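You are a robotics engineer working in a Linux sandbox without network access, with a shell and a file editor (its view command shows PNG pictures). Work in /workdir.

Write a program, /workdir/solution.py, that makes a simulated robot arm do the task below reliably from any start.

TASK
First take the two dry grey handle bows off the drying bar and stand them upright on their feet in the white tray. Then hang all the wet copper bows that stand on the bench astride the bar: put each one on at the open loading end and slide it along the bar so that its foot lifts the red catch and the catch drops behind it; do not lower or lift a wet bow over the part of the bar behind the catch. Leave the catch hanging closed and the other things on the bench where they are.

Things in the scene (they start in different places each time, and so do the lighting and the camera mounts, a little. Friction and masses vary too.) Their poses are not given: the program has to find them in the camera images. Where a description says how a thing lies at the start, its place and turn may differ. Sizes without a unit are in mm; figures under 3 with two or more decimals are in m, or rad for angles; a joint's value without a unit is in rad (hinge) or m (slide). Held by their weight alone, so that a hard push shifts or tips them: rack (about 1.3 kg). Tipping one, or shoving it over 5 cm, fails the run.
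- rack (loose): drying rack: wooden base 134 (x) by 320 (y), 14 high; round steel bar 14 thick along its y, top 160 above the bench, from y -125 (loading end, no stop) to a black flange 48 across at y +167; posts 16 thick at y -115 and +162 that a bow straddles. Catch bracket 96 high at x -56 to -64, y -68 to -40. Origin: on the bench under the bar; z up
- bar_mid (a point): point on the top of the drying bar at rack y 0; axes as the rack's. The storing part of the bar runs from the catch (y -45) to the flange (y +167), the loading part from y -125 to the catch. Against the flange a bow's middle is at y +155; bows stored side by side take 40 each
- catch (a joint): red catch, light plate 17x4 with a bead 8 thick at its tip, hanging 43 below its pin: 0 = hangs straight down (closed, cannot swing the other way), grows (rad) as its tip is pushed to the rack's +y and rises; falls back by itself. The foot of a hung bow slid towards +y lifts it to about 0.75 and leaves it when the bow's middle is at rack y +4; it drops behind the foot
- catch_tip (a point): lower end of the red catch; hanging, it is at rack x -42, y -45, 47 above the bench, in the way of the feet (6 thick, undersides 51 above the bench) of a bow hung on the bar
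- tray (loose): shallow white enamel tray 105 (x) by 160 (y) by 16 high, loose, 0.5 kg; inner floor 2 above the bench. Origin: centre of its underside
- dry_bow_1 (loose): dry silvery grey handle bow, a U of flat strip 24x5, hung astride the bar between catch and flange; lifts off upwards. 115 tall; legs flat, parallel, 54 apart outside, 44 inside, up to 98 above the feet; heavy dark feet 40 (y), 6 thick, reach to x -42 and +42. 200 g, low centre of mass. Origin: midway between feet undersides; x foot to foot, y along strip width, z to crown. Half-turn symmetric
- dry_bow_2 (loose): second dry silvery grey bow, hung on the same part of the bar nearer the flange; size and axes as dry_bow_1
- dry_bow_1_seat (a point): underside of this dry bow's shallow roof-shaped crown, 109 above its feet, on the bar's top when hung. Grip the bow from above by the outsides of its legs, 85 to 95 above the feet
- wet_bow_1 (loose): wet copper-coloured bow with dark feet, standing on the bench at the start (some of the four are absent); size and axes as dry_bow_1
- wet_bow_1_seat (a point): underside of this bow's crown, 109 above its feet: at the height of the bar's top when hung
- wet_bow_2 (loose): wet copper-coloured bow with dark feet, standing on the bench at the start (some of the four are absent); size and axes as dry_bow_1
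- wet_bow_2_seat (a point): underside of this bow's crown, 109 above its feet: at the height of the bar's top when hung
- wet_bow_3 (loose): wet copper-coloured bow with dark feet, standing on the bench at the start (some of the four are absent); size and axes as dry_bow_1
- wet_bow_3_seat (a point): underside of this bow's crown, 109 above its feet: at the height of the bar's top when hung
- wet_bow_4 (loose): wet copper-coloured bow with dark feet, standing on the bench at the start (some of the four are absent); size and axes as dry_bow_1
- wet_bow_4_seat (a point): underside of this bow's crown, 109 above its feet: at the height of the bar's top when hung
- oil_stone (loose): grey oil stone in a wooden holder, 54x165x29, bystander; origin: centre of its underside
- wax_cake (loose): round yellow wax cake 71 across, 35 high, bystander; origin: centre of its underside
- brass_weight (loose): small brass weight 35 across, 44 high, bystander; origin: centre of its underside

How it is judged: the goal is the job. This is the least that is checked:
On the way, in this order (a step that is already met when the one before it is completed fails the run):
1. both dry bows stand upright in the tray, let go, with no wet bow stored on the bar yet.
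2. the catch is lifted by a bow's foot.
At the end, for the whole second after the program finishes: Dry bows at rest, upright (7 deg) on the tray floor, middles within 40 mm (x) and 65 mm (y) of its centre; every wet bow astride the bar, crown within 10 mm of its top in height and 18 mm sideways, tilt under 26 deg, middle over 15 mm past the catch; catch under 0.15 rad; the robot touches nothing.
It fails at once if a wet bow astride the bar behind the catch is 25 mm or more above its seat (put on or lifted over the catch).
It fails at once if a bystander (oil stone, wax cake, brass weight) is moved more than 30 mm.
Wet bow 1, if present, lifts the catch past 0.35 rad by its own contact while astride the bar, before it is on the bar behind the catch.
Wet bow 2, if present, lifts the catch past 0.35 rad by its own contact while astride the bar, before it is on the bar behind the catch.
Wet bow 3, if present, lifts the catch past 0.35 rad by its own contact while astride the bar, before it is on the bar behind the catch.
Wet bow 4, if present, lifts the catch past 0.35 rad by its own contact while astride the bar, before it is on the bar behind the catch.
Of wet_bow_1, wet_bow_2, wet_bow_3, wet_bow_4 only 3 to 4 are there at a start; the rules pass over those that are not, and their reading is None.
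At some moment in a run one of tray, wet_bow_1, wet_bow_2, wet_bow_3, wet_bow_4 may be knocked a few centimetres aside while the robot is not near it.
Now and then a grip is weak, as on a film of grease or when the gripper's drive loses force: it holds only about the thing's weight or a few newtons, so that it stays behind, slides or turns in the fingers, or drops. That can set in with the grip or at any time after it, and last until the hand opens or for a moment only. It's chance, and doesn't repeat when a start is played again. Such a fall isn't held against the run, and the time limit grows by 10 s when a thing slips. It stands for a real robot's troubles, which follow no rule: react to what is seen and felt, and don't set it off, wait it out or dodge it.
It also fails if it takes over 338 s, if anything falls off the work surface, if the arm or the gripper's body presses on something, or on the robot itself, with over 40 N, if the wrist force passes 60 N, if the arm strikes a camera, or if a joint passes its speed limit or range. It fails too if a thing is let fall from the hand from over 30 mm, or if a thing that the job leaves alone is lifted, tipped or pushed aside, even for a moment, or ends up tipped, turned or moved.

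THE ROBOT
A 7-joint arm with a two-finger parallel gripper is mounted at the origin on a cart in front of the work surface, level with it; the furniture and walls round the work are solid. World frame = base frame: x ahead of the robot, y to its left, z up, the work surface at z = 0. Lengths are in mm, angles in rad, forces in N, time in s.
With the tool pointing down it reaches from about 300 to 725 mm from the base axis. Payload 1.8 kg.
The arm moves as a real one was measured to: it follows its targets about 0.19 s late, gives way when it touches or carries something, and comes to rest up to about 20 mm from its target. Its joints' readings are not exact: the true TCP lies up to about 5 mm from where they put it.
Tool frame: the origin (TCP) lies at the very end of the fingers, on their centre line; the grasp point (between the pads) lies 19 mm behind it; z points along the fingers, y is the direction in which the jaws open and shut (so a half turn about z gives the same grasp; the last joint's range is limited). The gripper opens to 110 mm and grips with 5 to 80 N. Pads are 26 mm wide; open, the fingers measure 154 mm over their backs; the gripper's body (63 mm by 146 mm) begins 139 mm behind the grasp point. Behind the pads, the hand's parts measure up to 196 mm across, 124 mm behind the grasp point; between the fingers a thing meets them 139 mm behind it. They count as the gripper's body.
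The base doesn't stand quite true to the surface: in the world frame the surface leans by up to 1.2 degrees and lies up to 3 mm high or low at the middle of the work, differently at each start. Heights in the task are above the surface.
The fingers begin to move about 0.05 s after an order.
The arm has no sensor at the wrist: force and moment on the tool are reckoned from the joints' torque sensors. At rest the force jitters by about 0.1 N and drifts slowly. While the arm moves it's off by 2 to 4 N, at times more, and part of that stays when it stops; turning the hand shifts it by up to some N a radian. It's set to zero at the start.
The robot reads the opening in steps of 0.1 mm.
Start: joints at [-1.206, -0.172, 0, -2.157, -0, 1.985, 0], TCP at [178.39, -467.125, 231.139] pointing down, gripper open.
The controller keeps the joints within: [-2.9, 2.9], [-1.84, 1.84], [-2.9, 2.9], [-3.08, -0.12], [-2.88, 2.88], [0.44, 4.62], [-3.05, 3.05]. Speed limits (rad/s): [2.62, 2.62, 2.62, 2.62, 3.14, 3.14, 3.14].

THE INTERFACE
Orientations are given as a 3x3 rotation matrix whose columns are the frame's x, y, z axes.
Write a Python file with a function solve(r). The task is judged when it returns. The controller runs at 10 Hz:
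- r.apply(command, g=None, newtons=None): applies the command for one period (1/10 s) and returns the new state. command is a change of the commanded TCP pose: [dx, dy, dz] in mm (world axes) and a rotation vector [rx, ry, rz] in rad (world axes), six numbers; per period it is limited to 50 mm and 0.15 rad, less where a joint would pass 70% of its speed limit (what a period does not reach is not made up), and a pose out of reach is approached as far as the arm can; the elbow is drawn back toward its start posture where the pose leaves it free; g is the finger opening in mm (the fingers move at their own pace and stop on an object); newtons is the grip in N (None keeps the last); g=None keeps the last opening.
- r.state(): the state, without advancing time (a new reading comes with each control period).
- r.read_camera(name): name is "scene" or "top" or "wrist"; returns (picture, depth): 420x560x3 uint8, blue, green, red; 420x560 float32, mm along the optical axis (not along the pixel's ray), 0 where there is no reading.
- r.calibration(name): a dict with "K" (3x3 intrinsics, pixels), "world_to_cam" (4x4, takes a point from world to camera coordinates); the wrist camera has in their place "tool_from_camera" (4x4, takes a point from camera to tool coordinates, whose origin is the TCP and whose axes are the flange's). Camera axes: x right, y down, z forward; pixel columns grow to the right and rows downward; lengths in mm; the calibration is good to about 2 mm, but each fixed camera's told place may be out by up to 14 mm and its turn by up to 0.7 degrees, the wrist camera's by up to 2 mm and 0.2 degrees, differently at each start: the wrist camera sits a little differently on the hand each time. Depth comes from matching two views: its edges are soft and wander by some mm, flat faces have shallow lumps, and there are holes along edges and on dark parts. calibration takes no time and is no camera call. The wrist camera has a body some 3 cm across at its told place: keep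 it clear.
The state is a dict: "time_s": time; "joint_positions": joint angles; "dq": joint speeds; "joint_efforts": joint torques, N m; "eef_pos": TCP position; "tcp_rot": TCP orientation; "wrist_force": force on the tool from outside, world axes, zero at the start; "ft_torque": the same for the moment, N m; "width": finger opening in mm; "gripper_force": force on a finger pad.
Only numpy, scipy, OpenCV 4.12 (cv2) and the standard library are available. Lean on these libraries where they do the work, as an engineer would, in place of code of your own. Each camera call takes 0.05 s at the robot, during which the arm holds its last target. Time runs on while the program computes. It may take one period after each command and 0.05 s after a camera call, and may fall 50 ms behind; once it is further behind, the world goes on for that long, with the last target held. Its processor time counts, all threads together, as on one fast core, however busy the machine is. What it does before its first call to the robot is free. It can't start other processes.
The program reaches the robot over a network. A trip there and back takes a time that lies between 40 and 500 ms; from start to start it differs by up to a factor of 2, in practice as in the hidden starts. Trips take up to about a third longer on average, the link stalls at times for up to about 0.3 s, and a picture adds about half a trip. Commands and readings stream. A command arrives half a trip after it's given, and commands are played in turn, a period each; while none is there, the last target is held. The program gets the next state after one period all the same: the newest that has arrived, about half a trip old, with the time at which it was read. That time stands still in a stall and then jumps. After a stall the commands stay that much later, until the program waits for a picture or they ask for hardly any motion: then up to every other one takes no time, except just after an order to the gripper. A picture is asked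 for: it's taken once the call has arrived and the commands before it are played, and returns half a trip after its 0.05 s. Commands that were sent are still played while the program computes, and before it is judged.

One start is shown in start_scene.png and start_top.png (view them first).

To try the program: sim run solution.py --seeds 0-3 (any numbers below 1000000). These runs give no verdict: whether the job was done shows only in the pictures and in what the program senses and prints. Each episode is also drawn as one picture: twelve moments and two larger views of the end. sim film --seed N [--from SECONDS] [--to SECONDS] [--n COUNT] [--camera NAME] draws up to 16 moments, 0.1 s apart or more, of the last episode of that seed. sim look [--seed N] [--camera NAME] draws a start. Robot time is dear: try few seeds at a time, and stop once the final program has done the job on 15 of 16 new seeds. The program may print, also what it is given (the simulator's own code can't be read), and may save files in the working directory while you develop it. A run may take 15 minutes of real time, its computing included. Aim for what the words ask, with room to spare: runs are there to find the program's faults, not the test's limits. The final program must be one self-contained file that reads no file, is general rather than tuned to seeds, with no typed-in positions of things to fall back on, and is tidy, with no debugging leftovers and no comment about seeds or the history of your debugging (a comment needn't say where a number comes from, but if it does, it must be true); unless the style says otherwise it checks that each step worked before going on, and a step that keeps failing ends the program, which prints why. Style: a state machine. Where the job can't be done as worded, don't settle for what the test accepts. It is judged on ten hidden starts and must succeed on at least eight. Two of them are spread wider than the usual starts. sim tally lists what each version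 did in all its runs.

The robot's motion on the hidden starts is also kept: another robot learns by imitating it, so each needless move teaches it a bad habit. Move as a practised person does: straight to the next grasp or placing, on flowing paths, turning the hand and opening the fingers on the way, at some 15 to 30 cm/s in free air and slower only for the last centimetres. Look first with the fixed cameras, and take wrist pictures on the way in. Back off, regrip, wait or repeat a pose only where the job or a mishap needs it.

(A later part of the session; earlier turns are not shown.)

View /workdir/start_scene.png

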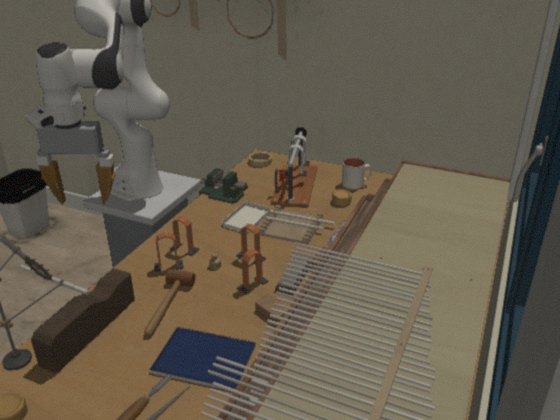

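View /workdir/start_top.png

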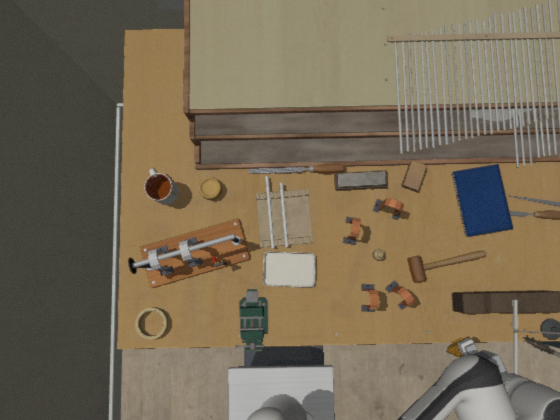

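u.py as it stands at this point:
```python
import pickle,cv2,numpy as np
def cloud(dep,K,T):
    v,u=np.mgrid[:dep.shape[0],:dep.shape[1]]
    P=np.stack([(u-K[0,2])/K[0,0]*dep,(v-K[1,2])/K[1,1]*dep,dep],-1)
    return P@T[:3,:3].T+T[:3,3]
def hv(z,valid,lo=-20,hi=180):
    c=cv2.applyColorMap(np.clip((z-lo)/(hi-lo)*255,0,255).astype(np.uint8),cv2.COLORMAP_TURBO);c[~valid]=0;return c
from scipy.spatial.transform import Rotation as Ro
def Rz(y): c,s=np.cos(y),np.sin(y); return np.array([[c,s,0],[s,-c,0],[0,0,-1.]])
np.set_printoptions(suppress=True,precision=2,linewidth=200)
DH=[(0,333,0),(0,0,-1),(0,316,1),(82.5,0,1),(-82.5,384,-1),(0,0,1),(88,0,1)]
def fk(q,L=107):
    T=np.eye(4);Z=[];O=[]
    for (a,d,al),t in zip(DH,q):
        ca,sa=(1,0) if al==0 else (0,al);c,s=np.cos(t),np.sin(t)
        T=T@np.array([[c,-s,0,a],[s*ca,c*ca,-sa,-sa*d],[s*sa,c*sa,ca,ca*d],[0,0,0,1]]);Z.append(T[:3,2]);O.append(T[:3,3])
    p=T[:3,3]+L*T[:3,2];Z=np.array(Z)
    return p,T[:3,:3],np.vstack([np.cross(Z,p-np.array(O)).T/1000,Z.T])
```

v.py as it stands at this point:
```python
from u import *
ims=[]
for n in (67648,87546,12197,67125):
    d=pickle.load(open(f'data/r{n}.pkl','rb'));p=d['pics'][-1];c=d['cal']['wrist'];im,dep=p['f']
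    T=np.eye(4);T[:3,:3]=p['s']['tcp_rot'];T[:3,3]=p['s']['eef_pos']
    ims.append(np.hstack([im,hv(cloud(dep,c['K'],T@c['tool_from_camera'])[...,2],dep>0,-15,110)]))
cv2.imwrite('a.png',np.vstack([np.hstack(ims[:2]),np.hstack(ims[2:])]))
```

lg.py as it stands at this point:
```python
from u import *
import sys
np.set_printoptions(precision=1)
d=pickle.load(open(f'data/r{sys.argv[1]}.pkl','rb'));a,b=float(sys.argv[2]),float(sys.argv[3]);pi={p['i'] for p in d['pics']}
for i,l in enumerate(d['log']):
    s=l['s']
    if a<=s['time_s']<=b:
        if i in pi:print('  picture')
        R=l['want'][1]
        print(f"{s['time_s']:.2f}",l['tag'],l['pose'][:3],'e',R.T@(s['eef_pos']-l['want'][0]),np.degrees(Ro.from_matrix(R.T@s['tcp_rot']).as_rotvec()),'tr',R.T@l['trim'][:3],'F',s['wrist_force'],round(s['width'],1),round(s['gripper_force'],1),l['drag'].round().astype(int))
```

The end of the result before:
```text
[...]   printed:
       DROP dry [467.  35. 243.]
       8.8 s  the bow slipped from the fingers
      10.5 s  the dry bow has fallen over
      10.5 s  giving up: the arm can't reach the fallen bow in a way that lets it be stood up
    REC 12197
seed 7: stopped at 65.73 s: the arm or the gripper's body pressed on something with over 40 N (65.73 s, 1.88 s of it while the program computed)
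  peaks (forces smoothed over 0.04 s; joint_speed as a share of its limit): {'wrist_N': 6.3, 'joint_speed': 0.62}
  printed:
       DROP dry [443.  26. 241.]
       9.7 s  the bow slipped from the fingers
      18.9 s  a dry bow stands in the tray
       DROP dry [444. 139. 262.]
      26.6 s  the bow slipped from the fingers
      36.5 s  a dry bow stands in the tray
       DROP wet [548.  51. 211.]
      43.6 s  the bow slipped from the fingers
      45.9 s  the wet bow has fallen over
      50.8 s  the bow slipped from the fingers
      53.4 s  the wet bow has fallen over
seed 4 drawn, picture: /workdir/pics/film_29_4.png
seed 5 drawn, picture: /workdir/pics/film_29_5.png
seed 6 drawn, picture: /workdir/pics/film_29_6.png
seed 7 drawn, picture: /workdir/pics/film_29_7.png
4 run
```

```bash
cd /workdir; sim film --seed 7 --from 45 --to 65.7 --n 16; cat > v.py <<'E'
from u import *
import sys
ims=[]
for a in sys.argv[1:]:
    n,t=a.split(':')
    d=pickle.load(open(f'data/r{n}.pkl','rb'));p=min([p for p in d['pics'] if p['name']=='wrist'],key=lambda p:abs(p['s']['time_s']-float(t)));c=d['cal']['wrist'];im,dep=p['f']
    T=np.eye(4);T[:3,:3]=p['s']['tcp_rot'];T[:3,3]=p['s']['eef_pos']
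    ims.append(np.hstack([im,hv(cloud(dep,c['K'],T@c['tool_from_camera'])[...,2],dep>0,-15,140)]))
if len(ims)%2:ims.append(ims[0]*0)
cv2.imwrite('a.png',cv2.resize(np.vstack([np.hstack(ims[i:i+2]) for i in range(0,len(ims),2)]),None,fx=.85,fy=.85,interpolation=cv2.INTER_AREA))
E
python3 v.py 67648:43.6 67648:49.6 87546:67.4 87546:74; python3 lg.py 87546 69.8 71.5; ls pics | tail -5
```

View /workdir/a.png

```text
picture: /workdir/pics/part_0_7.png
69.84 set_upright [ 636.9 -163.    82.5] e [ 33.5  -0.4 -66. ] [ 0.1 -0.4 -0.1] tr [-0.1 -0.1  0.2] F [ 1.1 -5.5 -0.8] 46.0 0.0 [-1  1  1 -1 -1  1 -1]
69.94 set_upright [ 636.9 -163.    71.3] e [ 32.1  -0.3 -62.7] [ 0.1 -0.4 -0.1] tr [ 0.  -0.   0.3] F [ 0.7 -6.  -0.7] 46.0 0.0 [-1  1  1 -1 -1  1 -1]
70.03 set_upright [ 636.9 -163.    64.8] e [ 29.8   0.2 -56.4] [ 0.  -0.3 -0.1] tr [ 0.1 -0.   0.3] F [ 0.7 -5.  -0.5] 46.0 0.0 [-1  1  1 -1 -1  1 -1]
70.13 set_upright [ 636.9 -163.    58.9] e [ 26.1   0.4 -48.6] [ 0.  -0.3 -0.1] tr [ 0.1 -0.   0.3] F [ 0.5 -4.6 -0.1] 46.0 0.0 [-1  1  1 -1 -1  1 -1]
70.22 set_upright [ 636.9 -163.    52.9] e [ 23.1   0.4 -43. ] [ 0.  -0.3 -0.1] tr [ 0.1 -0.   0.3] F [ 1.1 -4.5 -0.4] 46.0 0.0 [-1  1  1 -1 -1  1 -1]
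70.34 set_upright [ 636.9 -163.    47.1] e [ 17.4   0.2 -32.6] [ 0.  -0.3 -0. ] tr [ 0.1 -0.   0.3] F [ 1.8 -4.2  0.5] 46.0 0.0 [-1  1  1 -1 -1  1 -1]
70.42 set_upright [ 636.9 -163.    44.4] e [ 14.    0.  -26.5] [ 0.  -0.3 -0. ] tr [ 0.1 -0.   0.3] F [ 1.1 -4.  -0.2] 46.0 0.0 [-1  1  1 -1 -1  1 -1]
70.51 set_upright [ 636.9 -163.    44.4] e [ 10.5   0.  -20.2] [ 0.  -0.2 -0. ] tr [ 0.1 -0.   0.3] F [ 1.7 -5.  -0.5] 46.0 0.0 [-1  1  1 -1 -1  1  0]
70.61 set_upright [ 636.9 -163.    44.4] e [  7.4   0.1 -14.6] [ 0.  -0.2 -0. ] tr [ 0.1 -0.   0.3] F [ 1.6 -4.8 -0.1] 46.0 0.0 [-1  1  1 -1 -1  1  1]
70.74 set_upright [ 636.9 -163.    44.4] e [ 3.8  0.2 -8.3] [ 0.  -0.3 -0. ] tr [ 0.1 -0.   0.3] F [ 1.3 -4.2  0.1] 46.0 0.0 [-1  1  1 -1 -1  1  1]
70.85 set_upright [ 636.9 -163.    44.4] e [ 1.3  0.1 -3.8] [ 0.  -0.3 -0. ] tr [ 0.1 -0.   0.3] F [ 1.2 -4.2 -0.6] 46.0 0.0 [-1  1  1 -1 -1  1  1]
70.95 set_upright [ 636.9 -163.    44.4] e [-0.   0.1 -1.2] [ 0.  -0.2 -0. ] tr [ 0.1 -0.   0.3] F [ 0.8 -4.6 -0.9] 46.0 0.0 [-1  1  1 -1 -1  1  1]
71.05 set_upright [ 636.9 -163.    44.4] e [-0.5  0.  -0.4] [ 0.  -0.2 -0. ] tr [ 0.1 -0.   0.3] F [ 0.6 -4.9 -0.6] 46.0 0.0 [-1  1  1 -1 -1  1  1]
71.14 set_upright [ 636.9 -163.    44.4] e [-0.5  0.1 -0.5] [ 0.  -0.2 -0.1] tr [ 0.1 -0.   0.3] F [ 0.4 -4.7 -0.5] 46.0 0.0 [-1  1  1 -1 -1  1  1]
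71.23 set_upright [ 636.9 -163.    44.4] e [-0.5  0.1 -0.6] [ 0.  -0.2 -0.1] tr [ 0.1 -0.   0.3] F [ 0.6 -4.8 -0.8] 46.0 0.0 [-1  1  1 -1 -1  1  1]
71.29 set_upright [ 636.9 -163.    44.4] e [-0.5  0.1 -0.7] [ 0.  -0.2 -0.1] tr [ 0.1 -0.   0.3] F [ 0.6 -4.7 -0.9] 46.0 0.0 [-1  1  1 -1 -1  1  1]
71.43 set_upright [ 636.9 -163.    44.4] e [-0.5  0.  -0.7] [ 0.  -0.2 -0.1] tr [ 0.1 -0.   0.3] F [ 0.6 -4.8 -0.9] 17.4 40.3 [-1  1  1 -1 -1  1  1]
film_29_4.png
film_29_5.png
film_29_6.png
film_29_7.png
part_0_7.png
```

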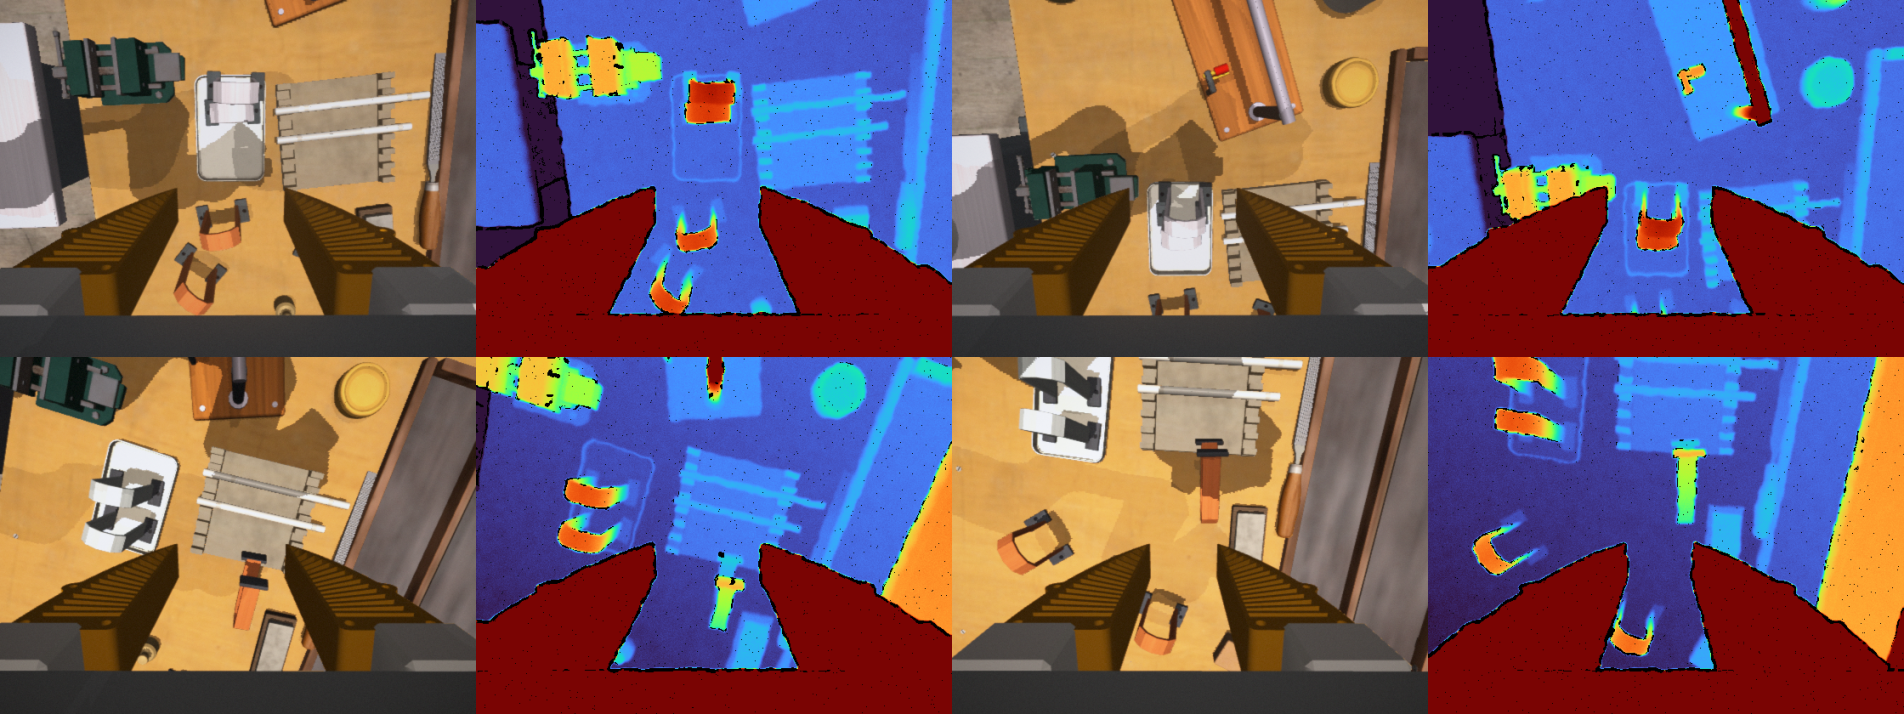

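View /workdir/pics/part_0_7.png

```bash
cd /workdir; python3 lg.py 67648 14 19 | cut -c1-150 | sed -n '1~3p'; python3 - <<'E'
from u import *
d=pickle.load(open('data/r67648.pkl','rb'))
for l in d['log']:
    if l['tag']=='set_upright' and l['s']['gripper_force']>1: print(round(l['s']['time_s'],1),l['s']['width'],l['s']['gripper_force'],np.degrees(l['s']['joint_positions']).round(),l['pose'])
E
```

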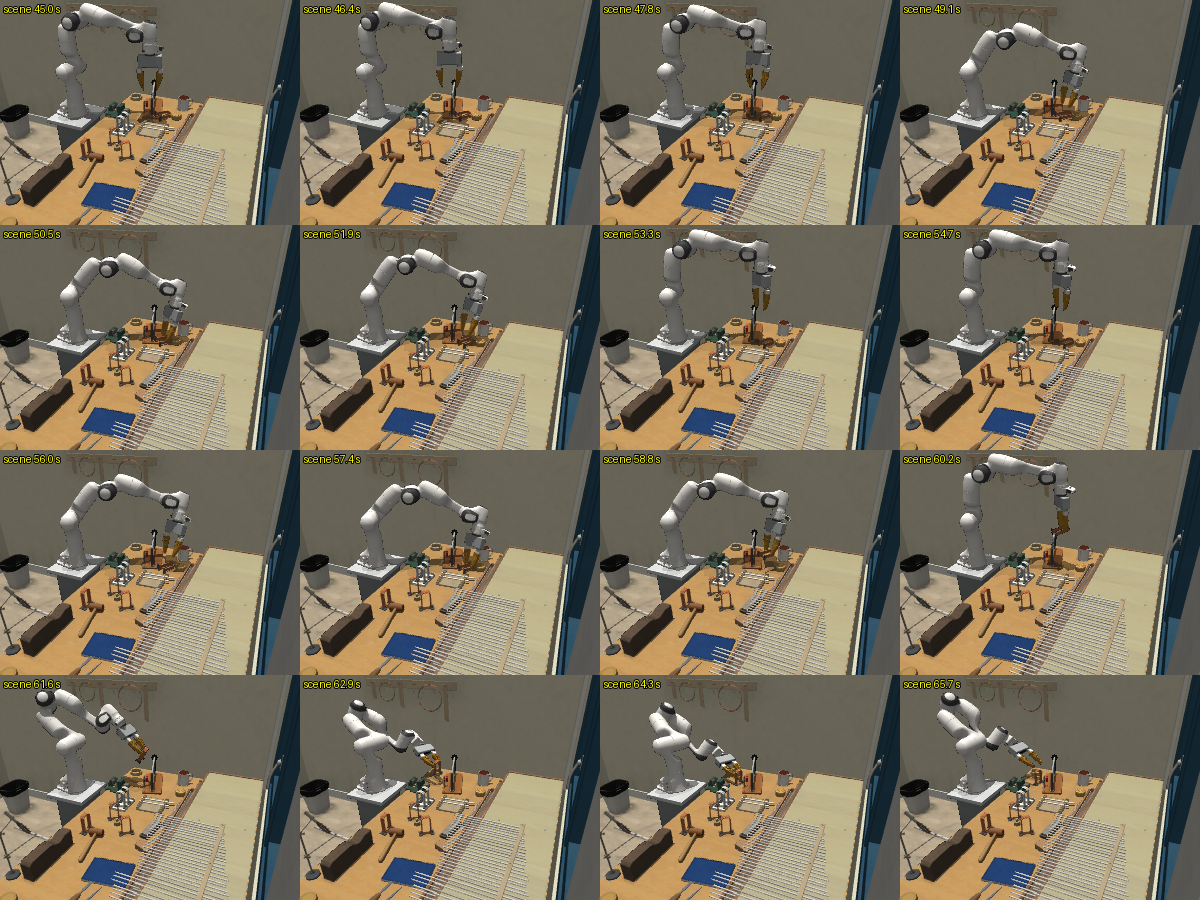

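```text
14.01 set_upright [574.2  86.5 229.2] e [-91.5   4.8  -2.4] [ -4.5   7.2 -28.7] tr [0.1 0.2 0.5] F [4.7 1.6 1. ] 46.0 0.0 [ 1  1  1  1 -1 -1  1]
14.38 set_upright [609.  113.  208.8] e [-77.4  22.6  -7.4] [ -5.5   6.3 -24.4] tr [0.2 0.2 0.5] F [4.  0.8 0.6] 46.0 0.0 [ 1  1 -1  1  1 -1  1]
14.69 set_upright [619.1 120.8 164.2] e [-53.6  13.7 -46.7] [ -3.6   3.4 -12.6] tr [0.3 0.1 0.5] F [4.  0.4 0.7] 46.0 0.0 [ 1  1 -1 -1  1  1  1]
14.97 set_upright [619.1 120.8 120.6] e [-27.3   3.6 -69.1] [-0.9  0.8 -2.5] tr [0.3 0.1 0.4] F [ 5.6 -1.   0.1] 46.0 0.0 [ 1  1 -1 -1  1  1  1]
15.28 set_upright [619.1 120.8  77.2] e [-21.3   1.3 -70. ] [-0.3  0.  -0.2] tr [0.2 0.1 0.4] F [ 4.6 -0.4 -0.5] 46.0 0.0 [ 1  1 -1 -1  1  1  1]
15.57 set_upright [619.1 120.8  54.7] e [-15.7   0.8 -52.6] [-0.2  0.1 -0. ] tr [0.1 0.  0.4] F [ 4.2 -0.4  0.8] 46.0 0.0 [ 1  1 -1 -1  1  1  1]
15.87 set_upright [619.1 120.8  40.6] e [ -8.3   0.7 -27.8] [-0.2  0.  -0. ] tr [0.1 0.  0.4] F [ 3.2 -0.3  0.9] 46.0 0.0 [ 1  1 -1 -1  1  1  0]
16.19 set_upright [619.1 120.8  40.6] e [-2.1  0.7 -8.5] [-0.2  0.1 -0.1] tr [ 0.1 -0.   0.4] F [2.6 0.1 0.4] 46.0 0.0 [ 1  1 -1 -1  1  1 -1]
16.48 set_upright [619.1 120.8  40.6] e [ 0.3  0.6 -0.5] [-0.2  0.1 -0.1] tr [ 0.1 -0.   0.4] F [ 2.5 -0.6  0.5] 46.0 0.0 [ 1  1 -1 -1  1  1 -1]
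16.77 set_upright [619.1 120.8  40.6] e [ 0.4  0.6 -0.5] [-0.2  0.1 -0.1] tr [ 0.1 -0.   0.4] F [ 2.6 -0.5  0.6] 44.4 0.0 [ 1  1 -1 -1  1  1 -1]
17.07 set_upright [619.1 120.8  51.5] e [3.8 0.4 9.9] [-0.2  0.1 -0.1] tr [ 0.  -0.   0.4] F [ 2.4 -0.7  0.6] 20.7 39.8 [ 1 -1 -1  1  1 -1 -1]
17.37 set_upright [619.1 120.8  94.7] e [16.6  0.4 51.1] [-0.2  0.1 -0.1] tr [-0.1 -0.1  0.4] F [ 2.1 -0.7 -0.7] 20.7 39.8 [ 1 -1 -1  1  1 -1 -1]
17.68 set_upright [619.1 120.8 139.5] e [24.9  0.6 73.6] [-0.2  0.2 -0. ] tr [-0.1 -0.1  0.5] F [ 4.5  0.2 -4.2] 20.7 39.9 [ 1 -1 -1  1  1 -1 -1]
17.99 set_upright [619.1 120.8 184.2] e [24.8  0.3 70.8] [-0.2  0.3  0. ] tr [-0.5 -0.2  0.6] F [ 3.9  0.5 -3.3] 20.7 39.9 [ 1 -1 -1  1  1 -1 -1]
18.29 set_upright [618.3 121.1 229.3] e [24.8  0.8 71.4] [-0.1 -0.   0.4] tr [-0.8 -0.3  0.6] F [ 4.1 -0.6 -4.1] 20.7 39.9 [ 1  1 -1  1  1 -1 -1]
18.56 set_upright [603.3 128.5 261. ] e [25.3 13.8 63.5] [ 1.7 -6.   7.7] tr [-1.  -0.5  0.6] F [ 3.4 -0.7 -3.1] 20.7 39.9 [ 1 -1  0 -1 -1  1 -1]
18.86 set_upright [580.4 139.7 262. ] e [21.2 35.4 25.3] [  2.7 -13.7  17.4] tr [-1.1 -0.8  0.4] F [ 4.3 -0.4 -3.2] 20.7 39.9 [-1 -1  1 -1  1  1 -1]
16.9 20.701 39.83095445963045 [ 11.  42.   1. -76.  -2. 101.  -3.] [619.08 120.76  40.56   0.28  -0.3 ]
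17.0 20.701 39.840482368308585 [ 11.  42.   1. -76.  -2. 101.  -3.] [619.08 120.76  43.31   0.28  -0.3 ]
17.1 20.701 39.839548054533225 [ 11.  42.   1. -76.  -2. 101.  -3.] [619.08 120.76  51.45   0.28  -0.3 ]
17.2 20.701 39.83997183155225 [ 11.  42.   1. -76.  -2. 101.  -3.] [619.08 120.76  64.86   0.28  -0.3 ]
17.3 20.701 39.84122702995592 [ 11.  42.   1. -76.  -2. 101.  -3.] [619.08 120.76  79.78   0.28  -0.3 ]
17.4 20.701 39.83902150293943 [ 11.  42.   1. -76.  -2. 101.  -3.] [619.08 120.76  94.71   0.28  -0.3 ]
17.5 20.701 39.91342135966988 [ 11.  42.   1. -76.  -2. 101.  -3.] [619.08 120.76 109.63   0.28  -0.3 ]
17.6 20.701 39.92362384822627 [ 11.  42.   1. -75.  -2. 100.  -3.] [619.08 120.76 124.55   0.28  -0.3 ]
17.7 20.701 39.91933595163573 [ 11.  41.   1. -74.  -2.  99.  -3.] [619.08 120.76 139.47   0.28  -0.3 ]
17.8 20.701 39.91639004292665 [ 11.  41.   1. -74.  -2.  97.  -3.] [619.08 120.76 154.39   0.28  -0.3 ]
17.9 20.701 39.91469073451299 [ 11.  40.   1. -72.  -2.  95.  -4.] [619.08 120.76 169.32   0.28  -0.3 ]
18.0 20.701 39.91457734242431 [ 11.  39.   1. -71.  -2.  93.  -4.] [619.08 120.76 184.24   0.28  -0.3 ]
18.1 20.701 39.914851829453255 [ 11.  39.   1. -70.  -2.  92.  -4.] [619.08 120.76 199.16   0.28  -0.3 ]
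18.2 20.701 39.91496850270778 [ 11.  38.   1. -68.  -2.  89.  -4.] [619.07 120.76 214.09   0.28  -0.3 ]
18.3 20.701 39.91510472566006 [ 11.  38.   1. -66.  -2.  87.  -4.] [618.3  121.14 229.28   0.29  -0.29]
18.4 20.701 39.91518990631448 [ 11.  38.   1. -64.  -2.  85.  -4.] [615.48 122.52 244.64   0.31  -0.28]
18.5 20.701 39.915954799507745 [ 11.  38.   1. -63.  -2.  84.  -4.] [610.32 125.04 255.52   0.36  -0.24]
18.6 20.701 39.91530704559409 [ 11.  38.   1. -61.  -2.  82.  -4.] [603.27 128.49 261.01   0.42  -0.19]
18.7 20.701 39.91516880050767 [ 11.  38.   1. -58.  -2.  79.  -4.] [595.68 132.21 262.     0.48  -0.14]
18.8 20.701 39.911028392234584 [ 11.  38.   1. -56.  -2.  78.  -4.] [588.02 135.96 262.     0.55  -0.09]
18.9 20.701 39.911185030578054 [ 12.  36.   1. -57.  -2.  78.  -6.] [580.36 139.71 262.     0.62  -0.03]
18.9 20.701 39.910723066786886 [ 12.  33.   1. -61.  -2.  80.  -7.] [572.7  143.45 262.     0.69   0.02]
19.1 20.701 39.91162407728552 [ 12.  28.   1. -67.  -2.  84. -10.] [565.04 147.2  262.     0.75   0.07]
19.2 20.701 39.90737532702042 [ 13.  21.   1. -75.  -2.  91. -13.] [557.38 150.95 262.     0.82   0.12]
19.3 20.701 39.89998851859127 [ 13.  14.   1. -83.  -2.  97. -17.] [549.72 154.7  262.     0.89   0.18]
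19.4 20.701 39.897372162522515 [ 12.  10.   1. -89.  -1. 101. -21.] [542.06 158.44 262.     0.95   0.23]
19.5 20.701 39.898644403147046 [ 12.   5.   1. -98.   0. 106. -25.] [534.4  162.19 262.     1.02   0.28]
19.6 20.701 39.9023942417989 [  12.    2.    1. -104.    2.  110.  -30.] [526.74 165.94 262.     1.09   0.34]
19.7 20.701 39.90293666662183 [  12.   -1.    1. -110.    4.  114.  -34.] [519.08 169.69 262.     1.15   0.39]
19.8 20.701 39.90035861825163 [  12.   -4.    1. -115.    7.  117.  -40.] [511.42 173.44 262.     1.22   0.44]
19.9 20.701 39.89465245125757 [  12.   -7.   -0. -119.   10.  120.  -47.] [503.76 177.18 262.     1.29   0.49]
20.0 20.701 39.88986290212779 [  12.   -9.   -1. -122.   13.  122.  -53.] [496.1  180.93 262.     1.36   0.55]
20.1 20.701 39.88551708571322 [  12.  -12.   -3. -125.   17.  123.  -60.] [488.44 184.68 262.     1.42   0.6 ]
20.2 20.701 39.88217324396828 [  13.  -13.   -5. -128.   21.  124.  -67.] [480.78 188.43 262.     1.49   0.65]
20.3 20.701 39.88067017882713 [  14.  -15.   -7. -129.   24.  123.  -74.] [473.12 192.18 262.     1.56   0.7 ]
20.4 20.701 39.87773138698685 [  15.  -15.   -9. -131.   28.  123.  -81.] [465.46 195.92 262.     1.62   0.76]
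20.5 20.701 39.87546716547513 [  16.  -15.  -11. -131.   31.  121.  -87.] [457.8  199.67 262.     1.69   0.81]
20.6 20.701 39.872926531552366 [  17.  -15.  -13. -131.   33.  120.  -93.] [450.14 203.42 262.     1.76   0.86]
20.7 20.701 39.86765423700945 [  17.  -14.  -15. -131.   37.  116. -100.] [442.48 207.17 262.     1.82   0.92]
20.8 20.701 39.86489719488418 [  17.  -12.  -17. -131.   39.  113. -106.] [434.83 210.91 262.     1.89   0.97]
20.9 20.701 39.86180850141977 [  17.  -10.  -19. -129.   42.  109. -112.] [427.24 214.63 260.92   1.96   1.02]
21.0 20.701 39.85934060329669 [  17.   -8.  -20. -128.   44.  105. -116.] [420.26 218.04 255.3    2.02   1.07]
21.1 20.701 39.85718680066839 [  17.   -5.  -21. -126.   45.  100. -121.] [415.2  220.52 244.4    2.06   1.1 ]
21.1 20.701 39.85573477059461 [  16.   -3.  -21. -124.   46.   97. -124.] [412.42 221.88 229.06   2.09   1.12]
21.3 20.701 39.85105107170966 [  15.    2.  -21. -121.   48.   91. -129.] [411.67 222.24 213.86   2.09   1.13]
21.4 20.701 39.84759417899113 [  14.    5.  -21. -118.   49.   87. -132.] [411.66 222.25 198.94   2.09   1.13]
21.5 20.701 39.847488205650734 [  13.    8.  -20. -117.   49.   84. -135.] [411.66 222.25 184.02   2.09   1.13]
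21.6 20.701 39.8466585175629 [  11.   11.  -19. -115.   49.   81. -138.] [411.66 222.25 169.09   2.09   1.13]
21.7 20.701 39.84550667915755 [  10.   14.  -17. -114.   50.   81. -140.] [411.66 222.25 154.17   2.09   1.13]
21.8 20.701 39.85324365337874 [   9.   17.  -15. -114.   50.   81. -142.] [411.66 222.25 139.25   2.09   1.13]
21.9 20.701 39.84203597326996 [   8.   18.  -14. -114.   50.   82. -143.] [411.66 222.25 124.33   2.09   1.13]
22.0 20.701 39.84201855058927 [   7.   19.  -14. -114.   50.   83. -144.] [411.66 222.25 109.42   2.09   1.13]
22.1 20.701 39.84126123734313 [   6.   21.  -12. -114.   50.   85. -146.] [411.66 222.25  97.47   2.09   1.13]
22.2 20.701 39.84126436243969 [   5.   22.  -11. -115.   50.   86. -147.] [411.66 222.25  90.94   2.09   1.13]
22.3 20.701 39.84132347810373 [   4.   23.  -10. -115.   50.   87. -148.] [411.66 222.25  86.96   2.09   1.13]
22.4 20.701 39.84091507762059 [   3.   25.   -9. -115.   50.   88. -149.] [411.66 222.25  82.98   2.09   1.13]
22.5 20.701 39.84069372869271 [   3.   26.   -8. -115.   50.   89. -150.] [411.66 222.25  79.     2.09   1.13]
22.6 20.701 39.84030804611393 [   2.   28.   -7. -115.   50.   90. -150.] [411.66 222.25  75.03   2.09   1.13]
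22.7 20.701 39.8408292219392 [   1.   29.   -6. -114.   49.   91. -151.] [411.66 222.25  72.51   2.09   1.13]
22.8 20.701 39.84084748663008 [   0.   29.   -5. -114.   49.   91. -151.] [411.66 222.25  72.51   2.09   1.13]
22.9 20.701 39.87359208877024 [  -1.   29.   -4. -114.   49.   92. -151.] [411.66 222.25  72.51   2.09   1.13]
23.0 20.701 39.89882688569196 [  -2.   30.   -3. -114.   49.   92. -151.] [411.66 222.25  72.51   2.09   1.13]
23.1 20.701 39.91563842020696 [  -3.   30.   -2. -114.   49.   92. -151.] [411.66 222.25  72.51   2.09   1.13]
23.2 20.701 39.916879807569785 [  -3.   30.   -2. -114.   49.   92. -151.] [411.66 222.25  72.51   2.09   1.13]
23.3 20.701 39.92150813603075 [  -4.   30.   -1. -114.   49.   92. -151.] [411.66 222.25  72.51   2.09   1.13]
23.4 20.701 39.91884018847486 [  -5.   30.   -0. -114.   48.   92. -151.] [411.66 222.25  72.51   2.09   1.13]
23.5 20.701 39.918305593309924 [  -5.   30.    0. -114.   48.   92. -151.] [411.66 222.25  72.51   2.09   1.13]
23.6 20.701 39.9150992086652 [  -6.   30.    1. -114.   48.   93. -151.] [411.66 222.25  72.51   2.09   1.13]
```

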